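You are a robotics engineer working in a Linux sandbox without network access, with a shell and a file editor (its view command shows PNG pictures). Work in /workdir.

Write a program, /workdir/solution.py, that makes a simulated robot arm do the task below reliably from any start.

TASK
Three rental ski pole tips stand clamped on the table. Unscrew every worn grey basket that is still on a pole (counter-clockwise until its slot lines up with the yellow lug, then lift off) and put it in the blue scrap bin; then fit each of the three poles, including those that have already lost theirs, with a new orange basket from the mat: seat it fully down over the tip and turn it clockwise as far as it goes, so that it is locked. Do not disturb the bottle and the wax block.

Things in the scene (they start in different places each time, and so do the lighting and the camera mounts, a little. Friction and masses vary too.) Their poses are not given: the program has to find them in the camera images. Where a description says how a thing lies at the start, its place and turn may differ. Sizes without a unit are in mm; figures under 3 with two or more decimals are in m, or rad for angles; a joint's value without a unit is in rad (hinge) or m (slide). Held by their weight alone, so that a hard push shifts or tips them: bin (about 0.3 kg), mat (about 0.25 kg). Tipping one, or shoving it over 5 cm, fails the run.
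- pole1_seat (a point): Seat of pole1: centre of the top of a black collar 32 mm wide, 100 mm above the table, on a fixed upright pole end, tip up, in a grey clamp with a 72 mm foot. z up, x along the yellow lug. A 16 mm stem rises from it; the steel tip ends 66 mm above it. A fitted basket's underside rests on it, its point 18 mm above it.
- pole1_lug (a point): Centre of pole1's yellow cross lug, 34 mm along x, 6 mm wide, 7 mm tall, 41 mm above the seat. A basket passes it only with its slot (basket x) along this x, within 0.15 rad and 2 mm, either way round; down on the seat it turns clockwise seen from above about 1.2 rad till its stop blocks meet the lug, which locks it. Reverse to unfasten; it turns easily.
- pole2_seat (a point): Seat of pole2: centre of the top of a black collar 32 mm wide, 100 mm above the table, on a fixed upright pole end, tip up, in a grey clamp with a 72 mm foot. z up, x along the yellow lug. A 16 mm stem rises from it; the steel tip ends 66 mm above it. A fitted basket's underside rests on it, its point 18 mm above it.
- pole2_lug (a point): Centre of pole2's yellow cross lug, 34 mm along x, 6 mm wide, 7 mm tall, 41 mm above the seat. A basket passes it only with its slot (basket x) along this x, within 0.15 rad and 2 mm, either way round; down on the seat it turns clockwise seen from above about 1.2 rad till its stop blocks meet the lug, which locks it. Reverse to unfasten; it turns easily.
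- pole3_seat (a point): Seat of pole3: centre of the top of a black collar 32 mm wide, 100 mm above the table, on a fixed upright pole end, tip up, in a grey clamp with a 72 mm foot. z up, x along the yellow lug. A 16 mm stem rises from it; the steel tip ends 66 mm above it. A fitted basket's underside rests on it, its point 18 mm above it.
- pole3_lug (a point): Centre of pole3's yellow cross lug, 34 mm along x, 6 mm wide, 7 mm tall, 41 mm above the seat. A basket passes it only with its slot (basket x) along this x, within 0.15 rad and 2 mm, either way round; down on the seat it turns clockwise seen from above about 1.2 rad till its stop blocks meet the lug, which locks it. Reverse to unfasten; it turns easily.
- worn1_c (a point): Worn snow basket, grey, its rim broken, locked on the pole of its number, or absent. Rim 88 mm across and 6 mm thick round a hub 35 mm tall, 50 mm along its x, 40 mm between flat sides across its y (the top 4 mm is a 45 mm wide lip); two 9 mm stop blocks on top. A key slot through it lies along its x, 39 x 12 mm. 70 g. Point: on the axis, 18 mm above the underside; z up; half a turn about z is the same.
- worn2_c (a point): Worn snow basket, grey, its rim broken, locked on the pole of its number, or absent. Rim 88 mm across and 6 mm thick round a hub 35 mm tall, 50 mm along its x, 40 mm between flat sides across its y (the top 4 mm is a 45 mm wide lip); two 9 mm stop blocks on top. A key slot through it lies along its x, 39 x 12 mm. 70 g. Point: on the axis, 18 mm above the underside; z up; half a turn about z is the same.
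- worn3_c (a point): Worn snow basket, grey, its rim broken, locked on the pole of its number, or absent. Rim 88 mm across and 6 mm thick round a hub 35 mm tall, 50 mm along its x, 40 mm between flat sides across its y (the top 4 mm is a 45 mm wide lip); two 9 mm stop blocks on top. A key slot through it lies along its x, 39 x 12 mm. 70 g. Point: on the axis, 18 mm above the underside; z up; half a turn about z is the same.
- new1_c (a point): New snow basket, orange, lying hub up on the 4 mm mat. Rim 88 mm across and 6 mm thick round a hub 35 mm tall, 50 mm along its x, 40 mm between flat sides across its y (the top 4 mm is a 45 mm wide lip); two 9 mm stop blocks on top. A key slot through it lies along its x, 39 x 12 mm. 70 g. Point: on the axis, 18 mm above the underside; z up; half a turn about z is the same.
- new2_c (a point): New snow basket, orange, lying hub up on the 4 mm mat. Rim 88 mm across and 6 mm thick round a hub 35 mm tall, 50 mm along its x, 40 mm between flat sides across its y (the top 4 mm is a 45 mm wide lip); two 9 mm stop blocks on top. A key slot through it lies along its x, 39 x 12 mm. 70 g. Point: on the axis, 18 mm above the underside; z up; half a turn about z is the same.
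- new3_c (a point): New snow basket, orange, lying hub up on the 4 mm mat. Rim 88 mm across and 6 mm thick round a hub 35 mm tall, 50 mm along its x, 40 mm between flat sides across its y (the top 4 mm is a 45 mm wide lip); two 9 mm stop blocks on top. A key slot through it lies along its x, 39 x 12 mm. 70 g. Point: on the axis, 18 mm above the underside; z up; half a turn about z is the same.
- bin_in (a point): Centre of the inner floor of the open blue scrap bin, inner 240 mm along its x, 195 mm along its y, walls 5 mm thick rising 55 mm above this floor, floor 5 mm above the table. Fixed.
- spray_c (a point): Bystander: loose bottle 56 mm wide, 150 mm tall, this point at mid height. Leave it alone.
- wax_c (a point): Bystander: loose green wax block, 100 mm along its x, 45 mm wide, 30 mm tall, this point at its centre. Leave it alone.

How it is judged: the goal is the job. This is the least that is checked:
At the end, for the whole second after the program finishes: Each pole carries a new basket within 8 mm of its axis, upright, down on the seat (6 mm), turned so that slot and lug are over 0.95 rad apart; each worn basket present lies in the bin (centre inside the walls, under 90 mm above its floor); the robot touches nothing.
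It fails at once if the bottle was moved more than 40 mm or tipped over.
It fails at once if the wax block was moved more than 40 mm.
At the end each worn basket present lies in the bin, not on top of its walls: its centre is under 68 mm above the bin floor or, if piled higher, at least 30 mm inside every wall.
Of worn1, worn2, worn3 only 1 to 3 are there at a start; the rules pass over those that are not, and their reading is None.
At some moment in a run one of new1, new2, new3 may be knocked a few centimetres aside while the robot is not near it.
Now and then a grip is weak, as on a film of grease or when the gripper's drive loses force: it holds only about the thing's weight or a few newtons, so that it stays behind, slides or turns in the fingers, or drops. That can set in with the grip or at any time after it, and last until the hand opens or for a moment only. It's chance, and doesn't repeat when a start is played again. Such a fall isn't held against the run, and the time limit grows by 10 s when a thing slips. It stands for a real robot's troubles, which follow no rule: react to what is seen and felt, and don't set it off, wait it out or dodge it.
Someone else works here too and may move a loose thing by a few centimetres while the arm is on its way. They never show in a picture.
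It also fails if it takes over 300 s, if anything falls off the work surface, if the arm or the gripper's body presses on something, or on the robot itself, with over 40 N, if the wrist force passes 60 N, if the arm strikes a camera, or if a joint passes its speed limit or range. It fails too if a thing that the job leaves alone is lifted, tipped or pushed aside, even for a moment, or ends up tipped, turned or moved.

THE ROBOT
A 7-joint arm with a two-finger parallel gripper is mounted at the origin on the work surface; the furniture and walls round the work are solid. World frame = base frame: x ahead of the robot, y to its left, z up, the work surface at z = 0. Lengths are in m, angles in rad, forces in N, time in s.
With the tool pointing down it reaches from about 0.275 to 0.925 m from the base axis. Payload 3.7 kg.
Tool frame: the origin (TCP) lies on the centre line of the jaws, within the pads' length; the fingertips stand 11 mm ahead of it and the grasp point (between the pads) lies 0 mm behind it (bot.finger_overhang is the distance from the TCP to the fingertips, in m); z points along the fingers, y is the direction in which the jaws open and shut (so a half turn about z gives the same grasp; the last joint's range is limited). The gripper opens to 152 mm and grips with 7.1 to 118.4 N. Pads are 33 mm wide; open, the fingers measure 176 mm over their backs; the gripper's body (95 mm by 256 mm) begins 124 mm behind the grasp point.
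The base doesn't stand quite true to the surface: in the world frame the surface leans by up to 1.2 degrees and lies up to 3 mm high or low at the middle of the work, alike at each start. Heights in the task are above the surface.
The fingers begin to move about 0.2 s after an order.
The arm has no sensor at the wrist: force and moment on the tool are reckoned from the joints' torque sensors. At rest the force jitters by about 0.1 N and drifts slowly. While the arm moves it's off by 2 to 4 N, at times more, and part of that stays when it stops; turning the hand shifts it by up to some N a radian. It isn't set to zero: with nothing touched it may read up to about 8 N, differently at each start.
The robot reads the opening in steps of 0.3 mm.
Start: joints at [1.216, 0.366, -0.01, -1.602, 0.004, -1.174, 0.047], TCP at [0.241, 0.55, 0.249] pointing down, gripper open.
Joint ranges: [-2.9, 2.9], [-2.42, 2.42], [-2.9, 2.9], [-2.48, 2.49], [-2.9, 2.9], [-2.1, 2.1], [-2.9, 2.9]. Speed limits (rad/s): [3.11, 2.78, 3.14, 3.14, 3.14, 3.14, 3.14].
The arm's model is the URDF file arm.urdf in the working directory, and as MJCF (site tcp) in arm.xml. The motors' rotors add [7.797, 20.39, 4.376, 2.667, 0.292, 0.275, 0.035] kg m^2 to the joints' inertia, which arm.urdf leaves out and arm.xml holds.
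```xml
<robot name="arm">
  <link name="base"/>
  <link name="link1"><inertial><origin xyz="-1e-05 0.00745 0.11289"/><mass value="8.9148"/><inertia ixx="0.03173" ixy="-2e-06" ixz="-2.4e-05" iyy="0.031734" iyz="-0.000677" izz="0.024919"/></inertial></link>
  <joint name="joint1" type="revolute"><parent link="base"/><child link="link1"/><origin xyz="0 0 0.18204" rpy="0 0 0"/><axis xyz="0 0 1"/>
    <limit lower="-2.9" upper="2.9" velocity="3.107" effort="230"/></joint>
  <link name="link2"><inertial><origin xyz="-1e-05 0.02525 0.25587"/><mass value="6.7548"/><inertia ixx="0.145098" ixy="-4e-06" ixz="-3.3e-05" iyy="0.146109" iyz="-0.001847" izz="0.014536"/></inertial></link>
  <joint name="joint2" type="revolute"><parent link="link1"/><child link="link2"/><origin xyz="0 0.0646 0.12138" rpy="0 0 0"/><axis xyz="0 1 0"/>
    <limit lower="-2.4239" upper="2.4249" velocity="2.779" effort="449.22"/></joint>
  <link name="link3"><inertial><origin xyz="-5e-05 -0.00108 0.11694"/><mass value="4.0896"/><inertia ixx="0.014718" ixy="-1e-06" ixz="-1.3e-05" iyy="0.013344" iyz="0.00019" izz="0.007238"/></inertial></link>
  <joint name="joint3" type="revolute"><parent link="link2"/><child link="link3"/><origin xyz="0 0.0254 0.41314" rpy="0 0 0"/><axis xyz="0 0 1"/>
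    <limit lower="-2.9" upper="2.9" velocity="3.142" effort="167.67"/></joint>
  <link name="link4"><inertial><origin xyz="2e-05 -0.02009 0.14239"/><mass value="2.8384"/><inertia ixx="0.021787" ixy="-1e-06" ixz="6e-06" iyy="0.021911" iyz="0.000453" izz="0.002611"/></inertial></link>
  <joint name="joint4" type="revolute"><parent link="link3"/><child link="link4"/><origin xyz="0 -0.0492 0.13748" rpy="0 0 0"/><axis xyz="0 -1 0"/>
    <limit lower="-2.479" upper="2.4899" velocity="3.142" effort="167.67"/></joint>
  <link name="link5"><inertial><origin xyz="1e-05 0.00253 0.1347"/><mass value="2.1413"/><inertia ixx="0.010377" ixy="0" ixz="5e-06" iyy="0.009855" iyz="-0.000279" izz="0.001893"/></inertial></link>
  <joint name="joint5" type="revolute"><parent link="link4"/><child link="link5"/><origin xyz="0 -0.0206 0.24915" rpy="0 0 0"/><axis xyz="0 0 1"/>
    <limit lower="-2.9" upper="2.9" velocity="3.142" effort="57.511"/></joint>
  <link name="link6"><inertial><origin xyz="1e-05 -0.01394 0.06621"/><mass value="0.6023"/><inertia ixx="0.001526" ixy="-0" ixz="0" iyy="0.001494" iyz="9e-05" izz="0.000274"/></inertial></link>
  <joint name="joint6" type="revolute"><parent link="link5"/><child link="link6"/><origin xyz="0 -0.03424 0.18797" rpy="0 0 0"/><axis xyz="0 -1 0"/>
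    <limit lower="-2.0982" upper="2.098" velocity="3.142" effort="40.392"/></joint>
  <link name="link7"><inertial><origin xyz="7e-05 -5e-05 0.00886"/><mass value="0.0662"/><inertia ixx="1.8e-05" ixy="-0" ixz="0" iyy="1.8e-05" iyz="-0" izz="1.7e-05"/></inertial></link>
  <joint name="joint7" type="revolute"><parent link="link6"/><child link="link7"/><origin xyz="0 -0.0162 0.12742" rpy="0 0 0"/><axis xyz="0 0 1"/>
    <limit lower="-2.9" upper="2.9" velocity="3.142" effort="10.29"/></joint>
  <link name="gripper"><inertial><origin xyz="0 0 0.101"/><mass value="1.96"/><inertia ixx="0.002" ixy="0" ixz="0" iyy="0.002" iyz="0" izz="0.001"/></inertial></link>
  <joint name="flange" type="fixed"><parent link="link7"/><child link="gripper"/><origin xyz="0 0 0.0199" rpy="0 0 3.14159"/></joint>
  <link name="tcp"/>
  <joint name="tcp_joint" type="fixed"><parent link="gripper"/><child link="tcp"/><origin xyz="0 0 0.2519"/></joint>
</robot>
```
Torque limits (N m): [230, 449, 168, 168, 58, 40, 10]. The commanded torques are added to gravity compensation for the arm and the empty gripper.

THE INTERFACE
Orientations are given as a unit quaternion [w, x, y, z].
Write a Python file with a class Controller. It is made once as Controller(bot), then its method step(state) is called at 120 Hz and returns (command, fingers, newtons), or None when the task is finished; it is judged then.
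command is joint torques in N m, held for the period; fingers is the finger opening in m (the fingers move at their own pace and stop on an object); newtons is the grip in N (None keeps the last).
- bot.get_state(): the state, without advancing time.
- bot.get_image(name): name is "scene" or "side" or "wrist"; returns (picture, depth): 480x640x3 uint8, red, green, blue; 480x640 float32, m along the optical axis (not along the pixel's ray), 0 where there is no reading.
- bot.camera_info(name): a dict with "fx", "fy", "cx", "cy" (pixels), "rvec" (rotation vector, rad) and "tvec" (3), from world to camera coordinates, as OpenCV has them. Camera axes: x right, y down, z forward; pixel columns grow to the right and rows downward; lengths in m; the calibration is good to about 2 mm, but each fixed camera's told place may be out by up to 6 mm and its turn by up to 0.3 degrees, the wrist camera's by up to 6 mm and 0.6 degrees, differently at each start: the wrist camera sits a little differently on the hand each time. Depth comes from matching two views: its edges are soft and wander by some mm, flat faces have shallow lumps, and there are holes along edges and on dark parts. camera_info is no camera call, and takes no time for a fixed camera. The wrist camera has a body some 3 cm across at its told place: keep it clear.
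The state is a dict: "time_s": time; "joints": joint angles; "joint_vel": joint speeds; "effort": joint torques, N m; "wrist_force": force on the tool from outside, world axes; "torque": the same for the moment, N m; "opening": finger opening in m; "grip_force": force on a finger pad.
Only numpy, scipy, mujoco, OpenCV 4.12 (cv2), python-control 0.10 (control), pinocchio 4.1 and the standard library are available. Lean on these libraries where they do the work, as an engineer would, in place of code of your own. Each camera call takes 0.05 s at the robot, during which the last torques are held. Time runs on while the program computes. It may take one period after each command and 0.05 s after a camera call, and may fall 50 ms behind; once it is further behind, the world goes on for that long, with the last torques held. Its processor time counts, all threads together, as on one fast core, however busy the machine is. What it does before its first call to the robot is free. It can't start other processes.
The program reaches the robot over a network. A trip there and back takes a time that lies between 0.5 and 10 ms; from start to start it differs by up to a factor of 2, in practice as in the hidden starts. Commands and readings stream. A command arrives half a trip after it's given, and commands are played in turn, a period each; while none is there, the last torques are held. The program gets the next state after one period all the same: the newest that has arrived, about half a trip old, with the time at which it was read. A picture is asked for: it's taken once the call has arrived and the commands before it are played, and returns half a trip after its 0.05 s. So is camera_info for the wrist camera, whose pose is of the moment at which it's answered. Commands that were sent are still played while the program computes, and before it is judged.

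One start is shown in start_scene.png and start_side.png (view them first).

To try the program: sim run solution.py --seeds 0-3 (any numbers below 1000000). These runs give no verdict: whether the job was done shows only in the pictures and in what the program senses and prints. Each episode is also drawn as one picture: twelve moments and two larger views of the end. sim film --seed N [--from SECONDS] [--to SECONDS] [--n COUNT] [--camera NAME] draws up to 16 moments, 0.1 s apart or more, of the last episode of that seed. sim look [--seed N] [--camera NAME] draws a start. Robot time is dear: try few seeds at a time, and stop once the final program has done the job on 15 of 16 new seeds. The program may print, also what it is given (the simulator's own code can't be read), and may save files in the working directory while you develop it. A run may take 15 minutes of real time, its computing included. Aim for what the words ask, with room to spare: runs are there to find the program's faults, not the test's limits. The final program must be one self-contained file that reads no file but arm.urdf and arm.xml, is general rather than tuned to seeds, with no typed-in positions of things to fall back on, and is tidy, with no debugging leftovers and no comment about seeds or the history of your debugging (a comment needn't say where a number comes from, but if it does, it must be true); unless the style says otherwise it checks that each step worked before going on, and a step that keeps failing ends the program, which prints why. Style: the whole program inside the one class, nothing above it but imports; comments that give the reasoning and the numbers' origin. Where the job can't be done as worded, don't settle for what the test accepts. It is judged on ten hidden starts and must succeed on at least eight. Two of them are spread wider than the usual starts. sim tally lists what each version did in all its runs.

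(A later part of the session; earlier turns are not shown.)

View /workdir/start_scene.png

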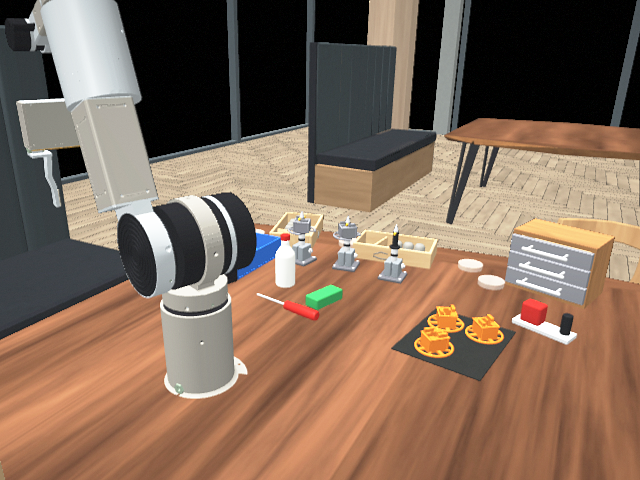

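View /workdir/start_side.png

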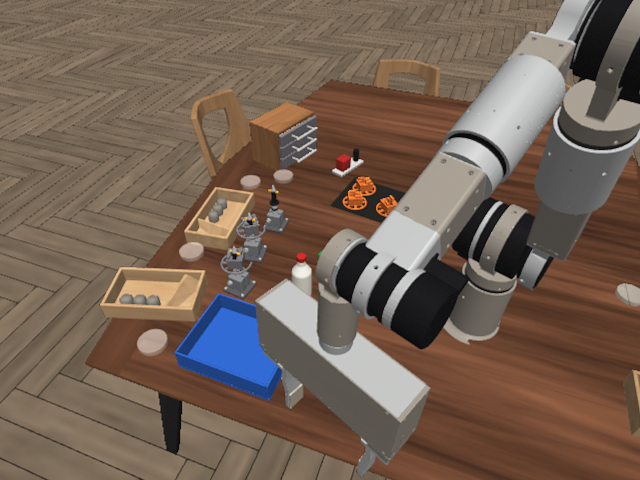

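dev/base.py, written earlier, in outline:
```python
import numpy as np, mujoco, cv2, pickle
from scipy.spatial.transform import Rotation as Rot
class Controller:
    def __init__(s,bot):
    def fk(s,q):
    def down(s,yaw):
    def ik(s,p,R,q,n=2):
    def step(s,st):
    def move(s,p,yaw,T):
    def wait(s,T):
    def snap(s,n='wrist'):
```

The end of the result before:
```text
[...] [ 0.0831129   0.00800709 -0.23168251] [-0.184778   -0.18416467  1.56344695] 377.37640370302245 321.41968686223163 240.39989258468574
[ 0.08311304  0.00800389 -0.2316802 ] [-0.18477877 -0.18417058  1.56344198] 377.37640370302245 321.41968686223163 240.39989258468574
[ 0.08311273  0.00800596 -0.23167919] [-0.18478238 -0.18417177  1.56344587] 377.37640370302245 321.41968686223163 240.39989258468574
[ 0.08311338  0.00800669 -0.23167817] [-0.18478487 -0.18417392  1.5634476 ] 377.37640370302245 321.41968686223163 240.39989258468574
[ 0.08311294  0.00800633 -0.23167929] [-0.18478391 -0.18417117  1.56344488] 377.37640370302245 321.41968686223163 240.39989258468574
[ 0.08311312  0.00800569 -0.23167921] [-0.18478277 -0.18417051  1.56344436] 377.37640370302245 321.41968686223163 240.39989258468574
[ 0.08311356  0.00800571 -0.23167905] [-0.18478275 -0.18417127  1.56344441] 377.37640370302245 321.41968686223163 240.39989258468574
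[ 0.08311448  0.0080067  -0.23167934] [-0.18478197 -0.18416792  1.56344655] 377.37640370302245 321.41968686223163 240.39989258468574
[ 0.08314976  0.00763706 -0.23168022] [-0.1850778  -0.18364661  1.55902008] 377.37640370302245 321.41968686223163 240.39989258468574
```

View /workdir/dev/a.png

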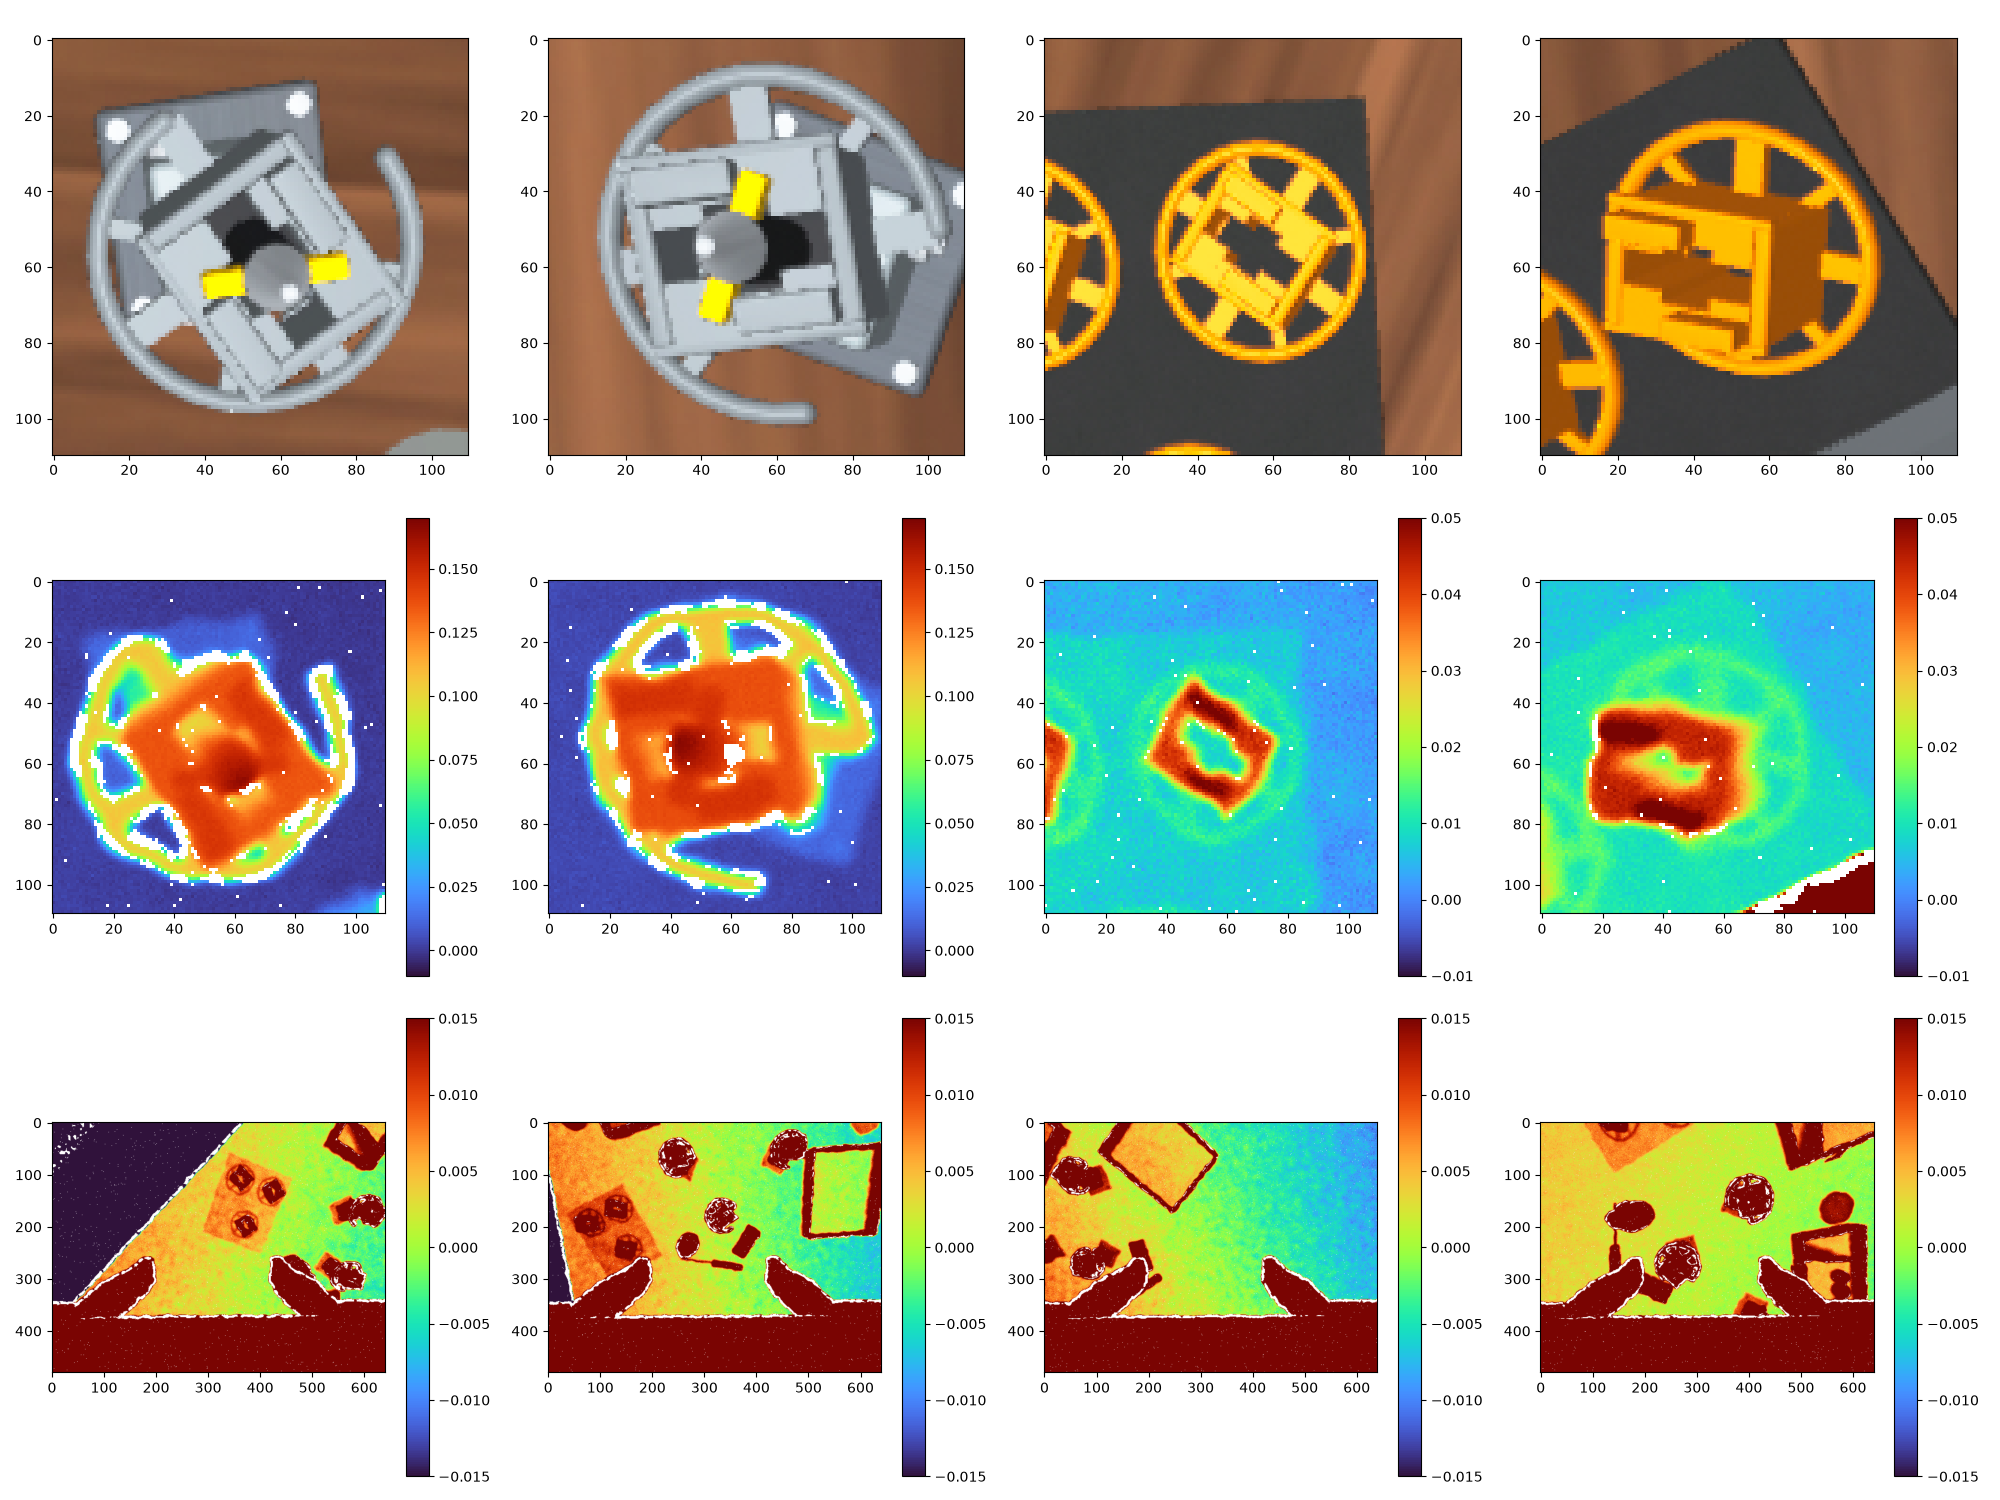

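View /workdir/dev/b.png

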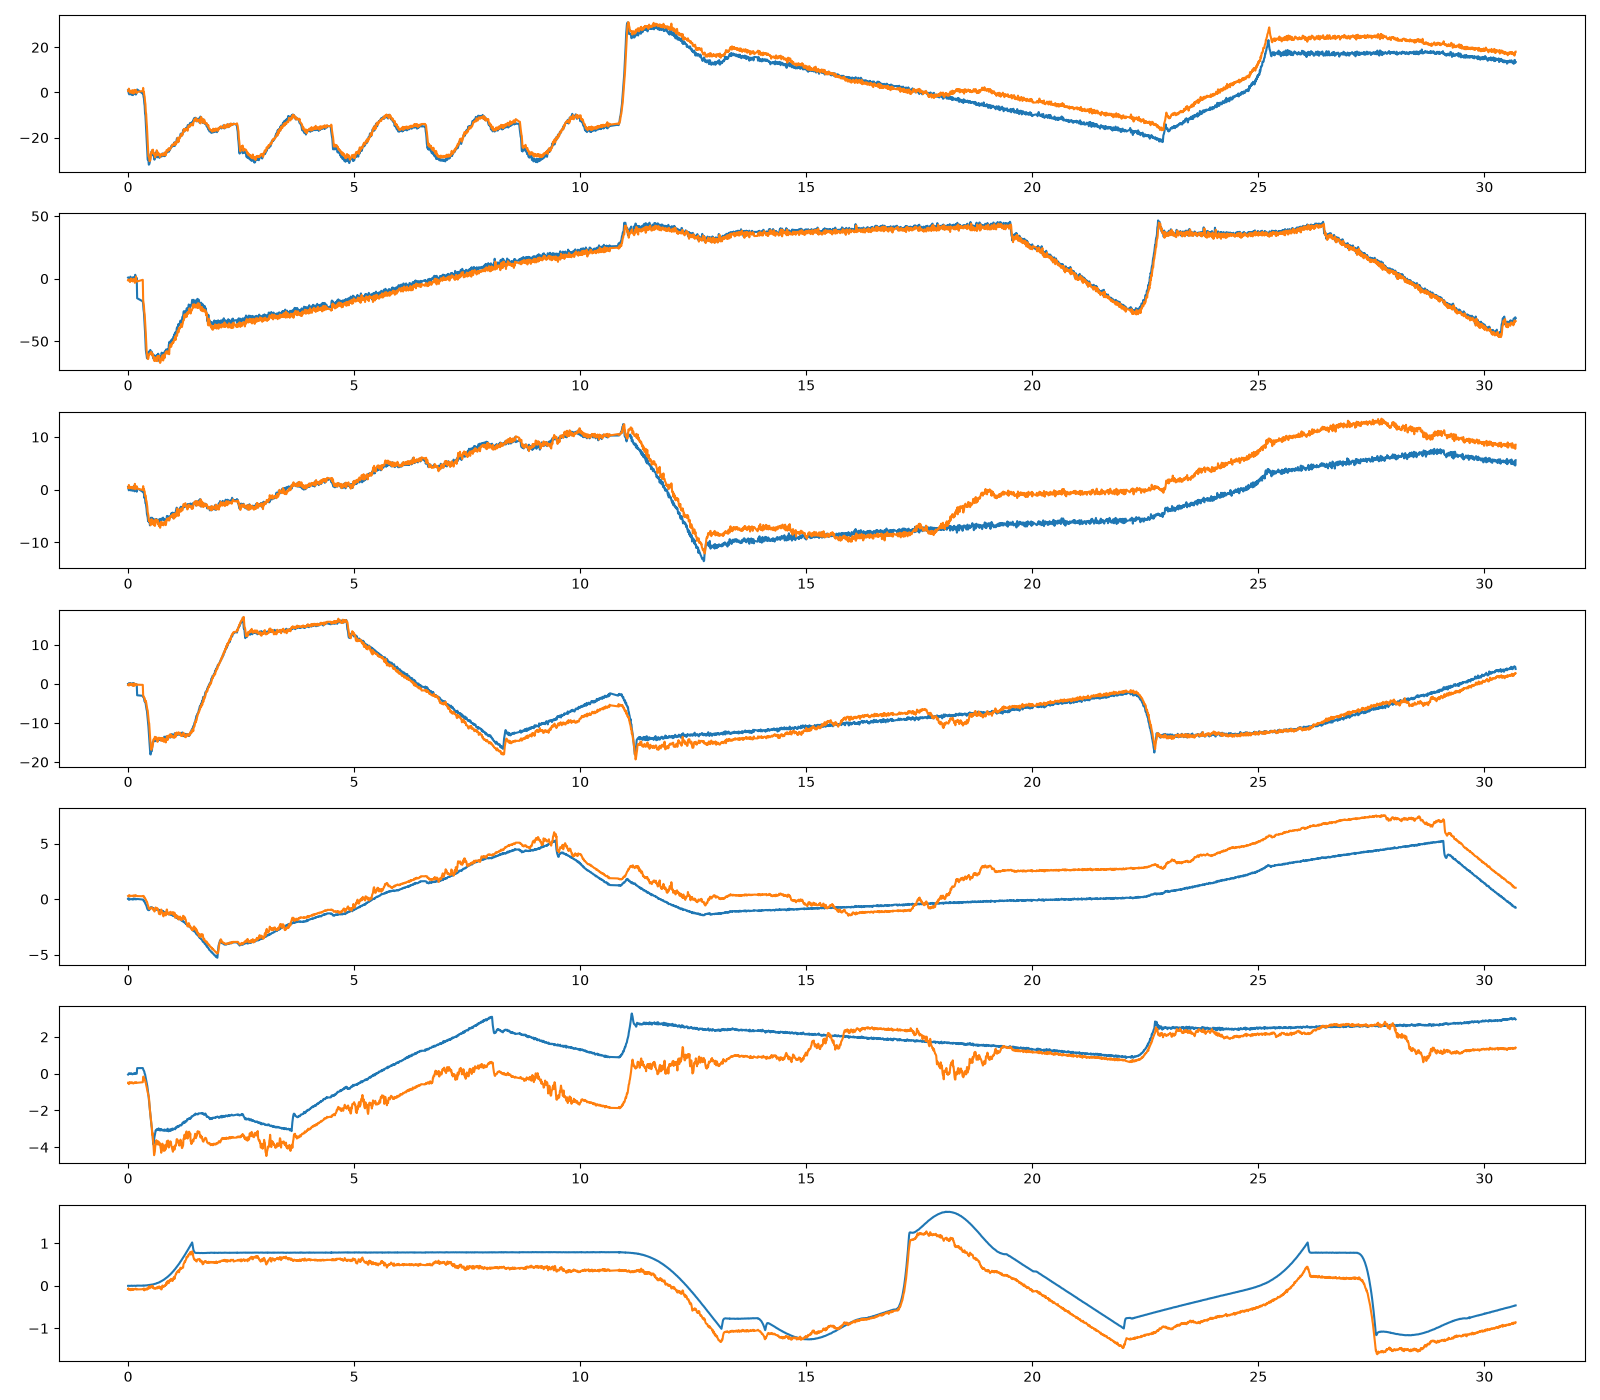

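```bash
cd /workdir; cat > dev/fr.py <<'E'
import pickle,numpy as np
import matplotlib; matplotlib.use('Agg'); import matplotlib.pyplot as P
log,pics=pickle.load(open('dev/d_316632.pkl','rb')); L=np.array(log); t=L[:,0]
f,a=P.subplots(4,2,figsize=(18,14))
for k,(j,t0) in enumerate([(4,1.9),(1,19.4),(6,21.9),(0,25.1)]):
    m=(t>t0)&(t<t0+.4); a[k,0].plot(t[m],L[m,29+j],'.-'); v=np.gradient(L[:,1+j],t); a[k,1].plot(t[m],v[m],'.-'); a[k,1].plot(t[m],L[m,8+j],'.-')
P.savefig('dev/a.png')
for j in range(7):
    v=L[:,8+j]; m=abs(v)>.012
    if m.sum()>5: print(j,np.linalg.lstsq(np.c_[np.sign(v),v][m],(L[:,29+j]-L[:,51+j])[m],rcond=None)[0])
w=[p for p in pics if p[0]=='wrist']
import cv2
cv2.imwrite('dev/b.png',np.hstack([cv2.resize(w[7][1][240:390,110:240,::-1],None,fx=6,fy=6,interpolation=0),cv2.resize(w[8][1][240:390,230:360,::-1],None,fx=6,fy=6,interpolation=0)]))
E
python dev/fr.py
```

View /workdir/dev/a.png

View /workdir/dev/b.png

```text
0 [17.83644602 11.31269428]
1 [36.18842487 16.74966546]
2 [  13.25777286 -297.33000246]
3 [13.08801809  6.66772604]
4 [ 4.1818161  -4.10654671]
5 [2.45054472 1.09441706]
6 [0.78118499 0.42518051]
```

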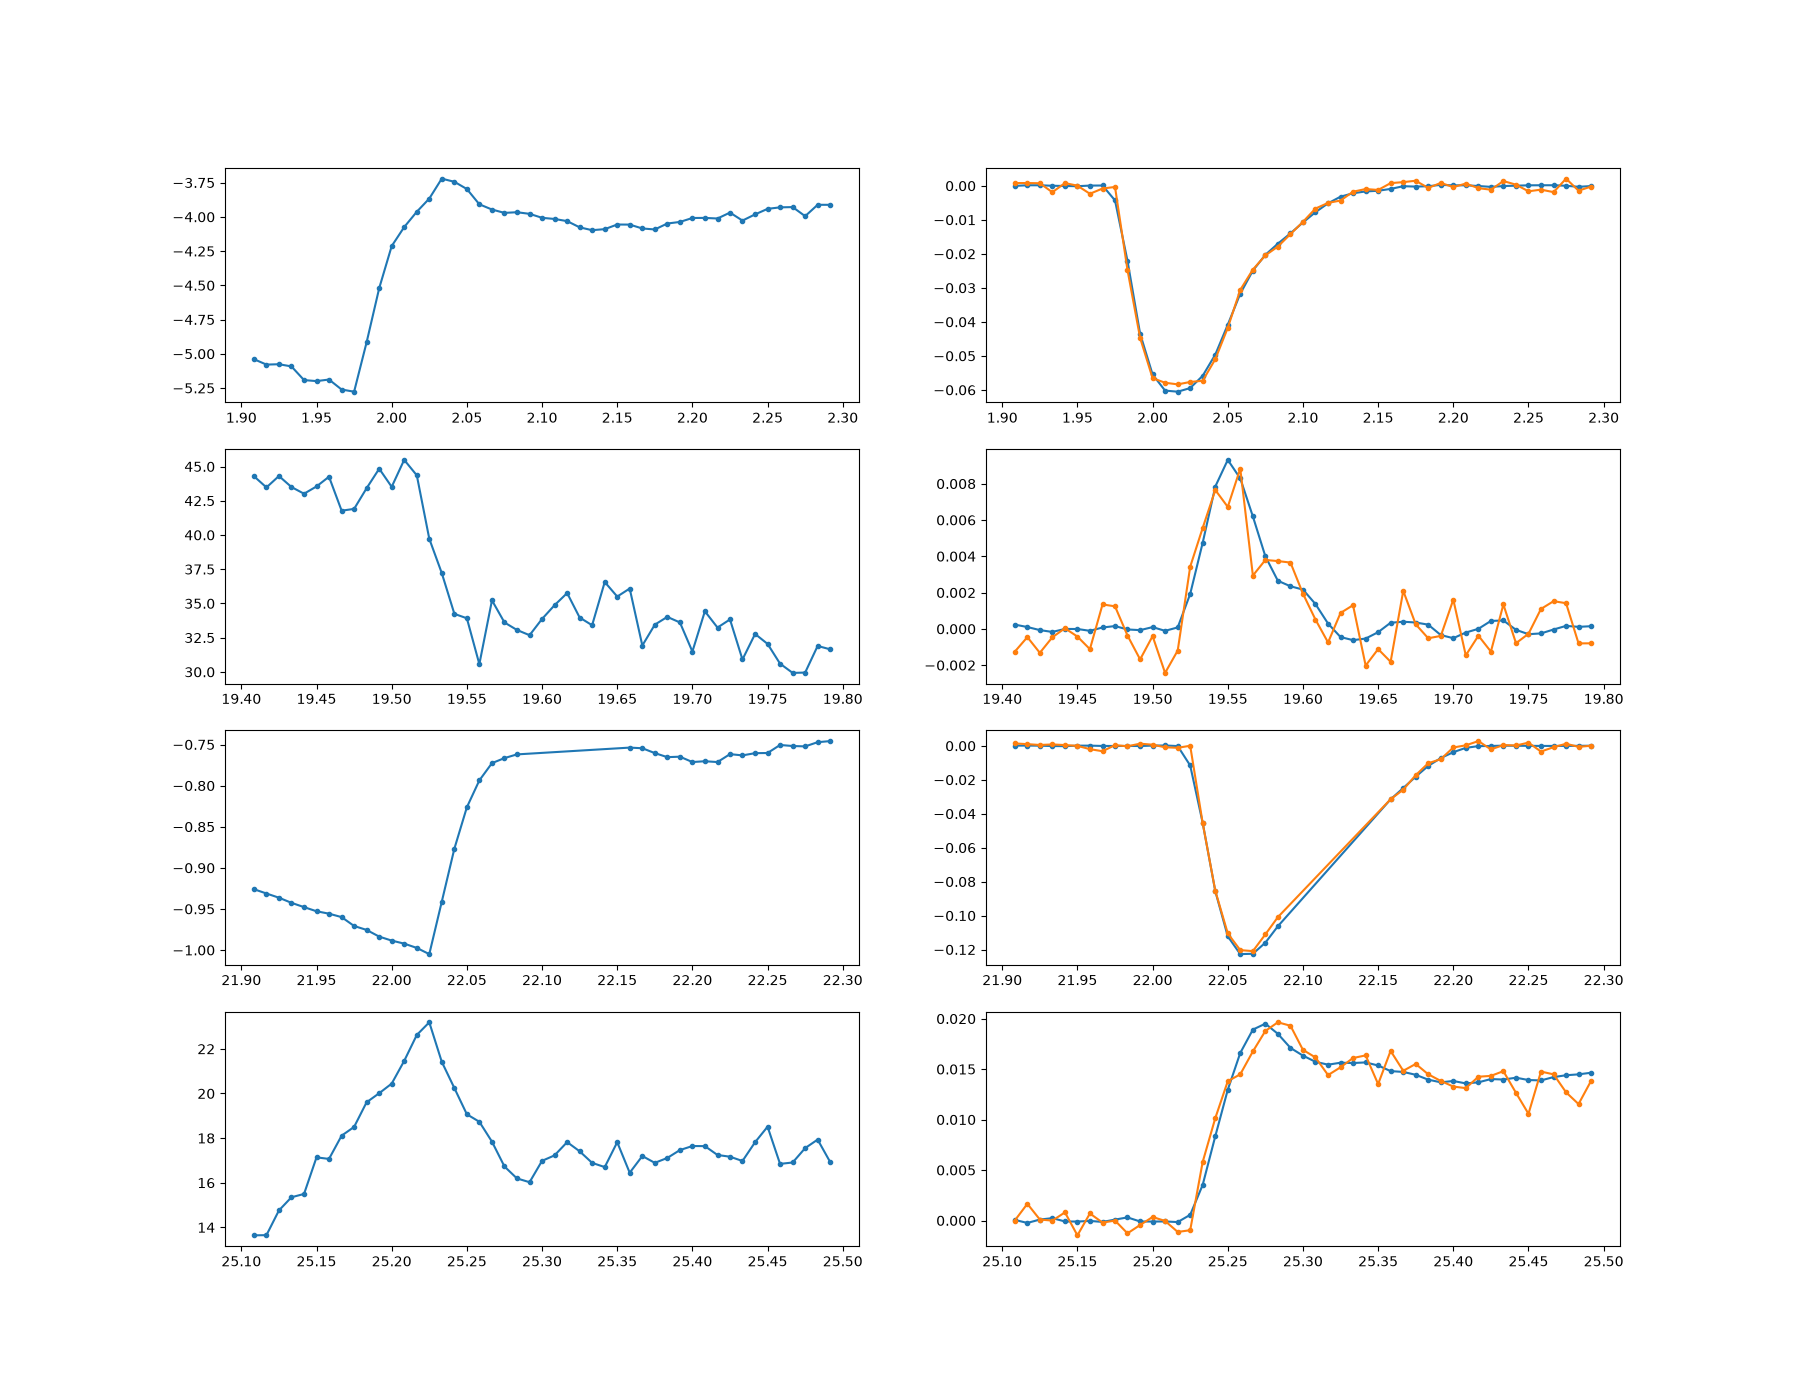

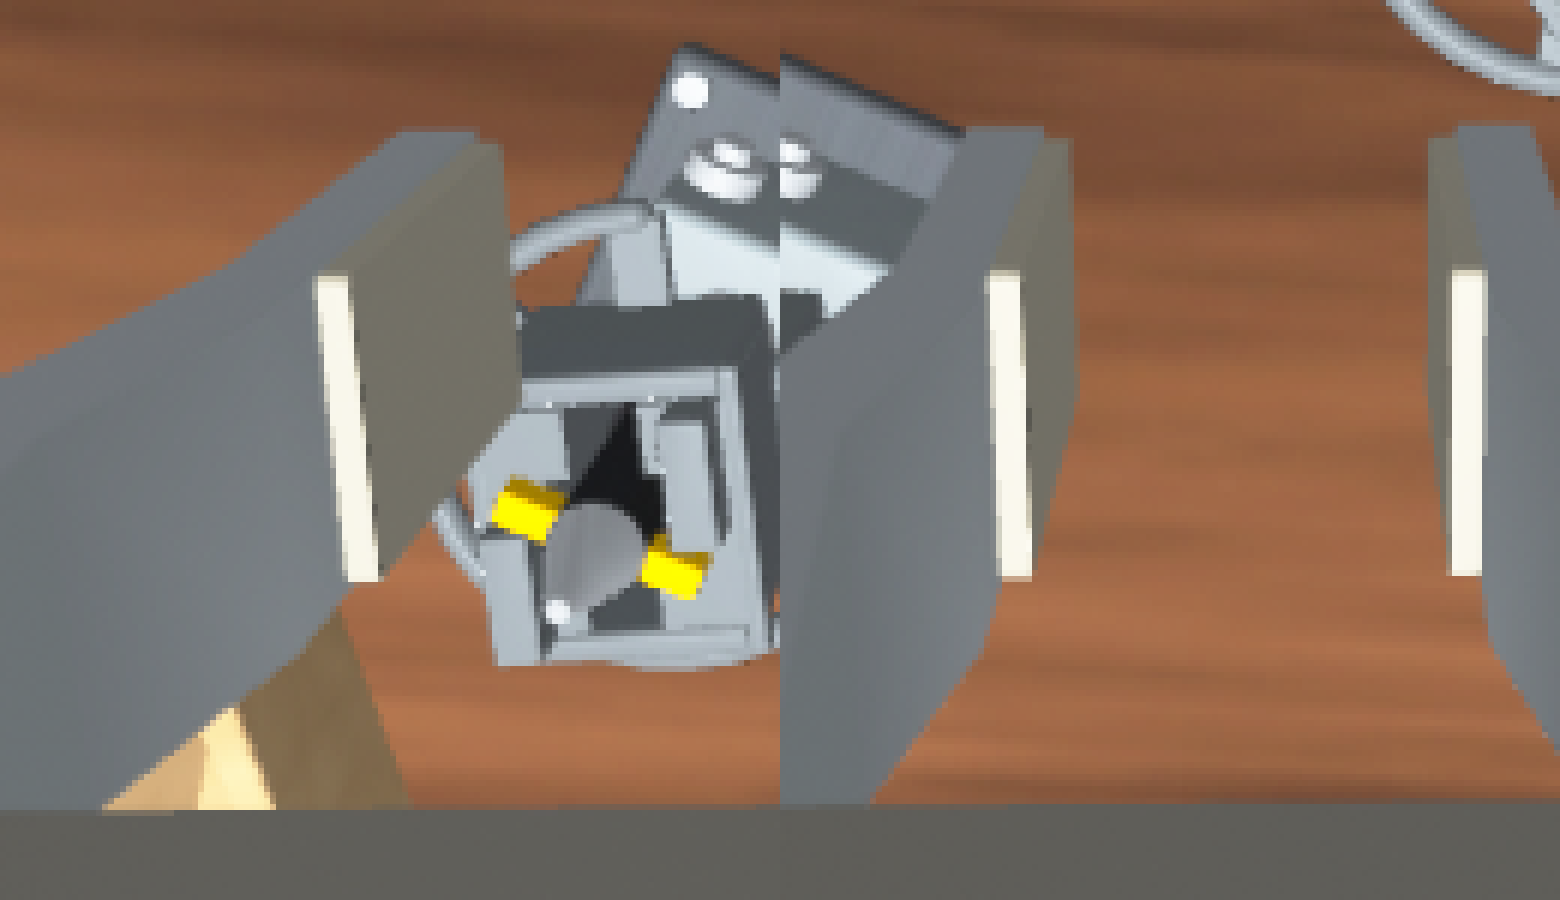

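```bash
cd /workdir; cat > dev/loc.py <<'E'
import numpy as np, mujoco, sys, cv2
sys.path.insert(0,'dev'); import base
import matplotlib; matplotlib.use('Agg'); import matplotlib.pyplot as P
FC=np.array([17.6,35,10,13,4,2.4,.78]); B=np.array([11.3,17,6,6.7,1.5,1.1,.43])
class Bot:
    def __init__(s,fs,delay):
        m=s.m=mujoco.MjModel.from_xml_path('arm.xml'); m.opt.gravity[:]=0; m.opt.timestep=1/1200; m.dof_damping[:]=B*fs; s.fs=fs
        m.dof_solimp[:,:2]=.9999; m.dof_solref[:,0]=.002; m.dof_frictionloss[:]=FC
        s.d=mujoco.MjData(m); s.d.qpos[:]=[1.216,.366,-.01,-1.602,.004,-1.174,.047]; s.q=[np.zeros(7)]*delay
    def get_state(s): return dict(time_s=s.d.time,joints=s.d.qpos+1.4e-6*np.random.randn(7),joint_vel=s.d.qvel+.0012*np.random.randn(7))
    def run(s,tau):
        for _ in range(10):
            s.q.append(tau); s.d.qfrc_applied[:]=s.q.pop(0); s.m.dof_frictionloss[:]=s.fs*FC*(1+.3*np.exp(-(s.d.qvel/.002)**2)); mujoco.mj_step(s.m,s.d)
class C(base.Controller):
    def step(s,st):
        try: next(s.gen)
        except StopIteration: return None
        d=s.d; d.qpos[:]=st['joints']; d.qvel[:]=s.vr; mujoco.mj_forward(s.m,d)
        M=np.zeros((7,7)); mujoco.mj_fullM(s.m,d,M); w=s.w; e=s.qr-st['joints']; v=st['joint_vel']
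        band=s.band*np.array([1,1,4,1.5,4,4,12])*1e-4
        want=s.vr+s.lam*(e-np.clip(e,-band,band))
        dr=np.clip(want/(s.lam*band*s.eps),-1,1)
        stuck=(abs(v)<0.004)&(abs(e)>band)&(e*dr>0)
        s.I=np.where(stuck,np.clip(s.I+s.rate*s.DT,0,.8),s.I*s.dec)
        tau=M@(s.ar+w*w*e+2*0.8*w*(s.vr-v))+d.qfrc_bias+B*s.vr+FC*dr*(s.ff+s.I)
        p,R,_=s.fk(st['joints']); pr,Rr,_=s.fk(s.qr); s.log.append(np.r_[st['time_s'],(pr-p)*1e3,e*1e3])
        return tau
    def main(s):
        yield from s.move(np.array([.6,.1,.22]),0,2); yield from s.wait(.6)
        yield from s.move(np.array([.6,.1,.22]),1,1); yield from s.wait(.3)
        yield from s.move(np.array([.603,.102,.22]),1,.5); yield from s.wait(.3)
        yield from s.move(np.array([.603,.102,.15]),1,3); yield from s.wait(.3)
        yield from s.move(np.array([.603,.102,.15]),-.2,1.5); yield from s.wait(.3)
        yield from s.move(np.array([.603,.102,.22]),-.2,1.5); yield from s.wait(.5)
def run(fs,delay,**k):
    b=Bot(fs,delay); c=C(b); c.__dict__.update(dict(w=26,band=1,lam=10,eps=3,rate=3,dec=.5,ff=.85)|k)
    while (t:=c.step(b.get_state())) is not None: b.run(t)
    return np.array(c.log)
if __name__=='__main__':
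  for k in [{},dict(eps=10),dict(eps=1),dict(lam=3),dict(lam=3,eps=10),dict(ff=.7),dict(ff=1),dict(w=32),dict(w=20),dict(dec=.9),dict(rate=6)]:
    o=[]
    for fs,dl in [(1,4),(1,14),(.7,14),(1.3,14),(1,22)]:
        L=run(fs,dl,**k); m=L[:,0]>2.4; n=np.linalg.norm(L[m,1:4],axis=1); o.append('%.2f/%.2f/%.0f'%(n.mean(),n.max(),abs(L[m,10]).max()))
    print(k,o)
  f,a=P.subplots(3,2,figsize=(18,12))
  for i,(fs,dl) in enumerate([(1,10),(.7,14),(1.3,14)]):
    L=run(fs,dl); a[i,0].plot(L[:,0],L[:,1:4]); a[i,1].plot(L[:,0],L[:,4:10])
  P.savefig('dev/a.png')
E
python dev/loc.py
```

View /workdir/dev/a.png

```text
{} ['0.56/0.81/7', '0.48/0.86/8', '0.36/0.70/16', '1.05/1.80/24', '0.44/0.94/9']
{'eps': 10} ['0.98/1.36/8', '0.84/1.37/8', '0.77/1.07/16', '1.44/2.17/25', '0.76/1.38/9']
{'eps': 1} ['0.40/0.67/7', '0.36/0.72/8', '0.32/0.63/16', '0.93/1.67/25', '0.49/1.64/9']
{'lam': 3} ['0.57/0.84/7', '0.38/0.74/8', '0.37/0.85/16', '1.07/1.82/24', '0.39/1.16/9']
{'lam': 3, 'eps': 10} ['0.73/1.17/7', '0.64/1.20/8', '0.44/0.92/16', '1.42/2.15/24', '0.83/1.37/9']
{'ff': 0.7} ['0.80/1.20/12', '0.68/1.17/13', '0.26/0.56/11', '1.36/2.24/29', '0.67/1.29/14']
{'ff': 1} ['0.33/0.65/3', '0.26/0.85/4', '0.61/1.15/21', '0.71/1.34/20', '0.25/1.08/5']
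{'w': 32} ['0.49/0.69/5', '0.37/0.85/6', '0.30/0.59/11', '0.71/1.27/16', '0.38/0.91/8']
{'w': 20} ['0.71/1.06/11', '0.60/1.06/13', '0.52/1.10/27', '1.59/2.80/40', '0.49/1.20/14']
{'dec': 0.9} ['0.47/0.72/6', '0.36/1.43/6', '0.33/1.41/16', '0.96/1.78/24', '0.47/1.21/9']
{'rate': 6} ['0.52/0.74/7', '0.37/0.70/8', '0.33/0.74/16', '1.00/1.68/25', '0.46/1.22/9']
```

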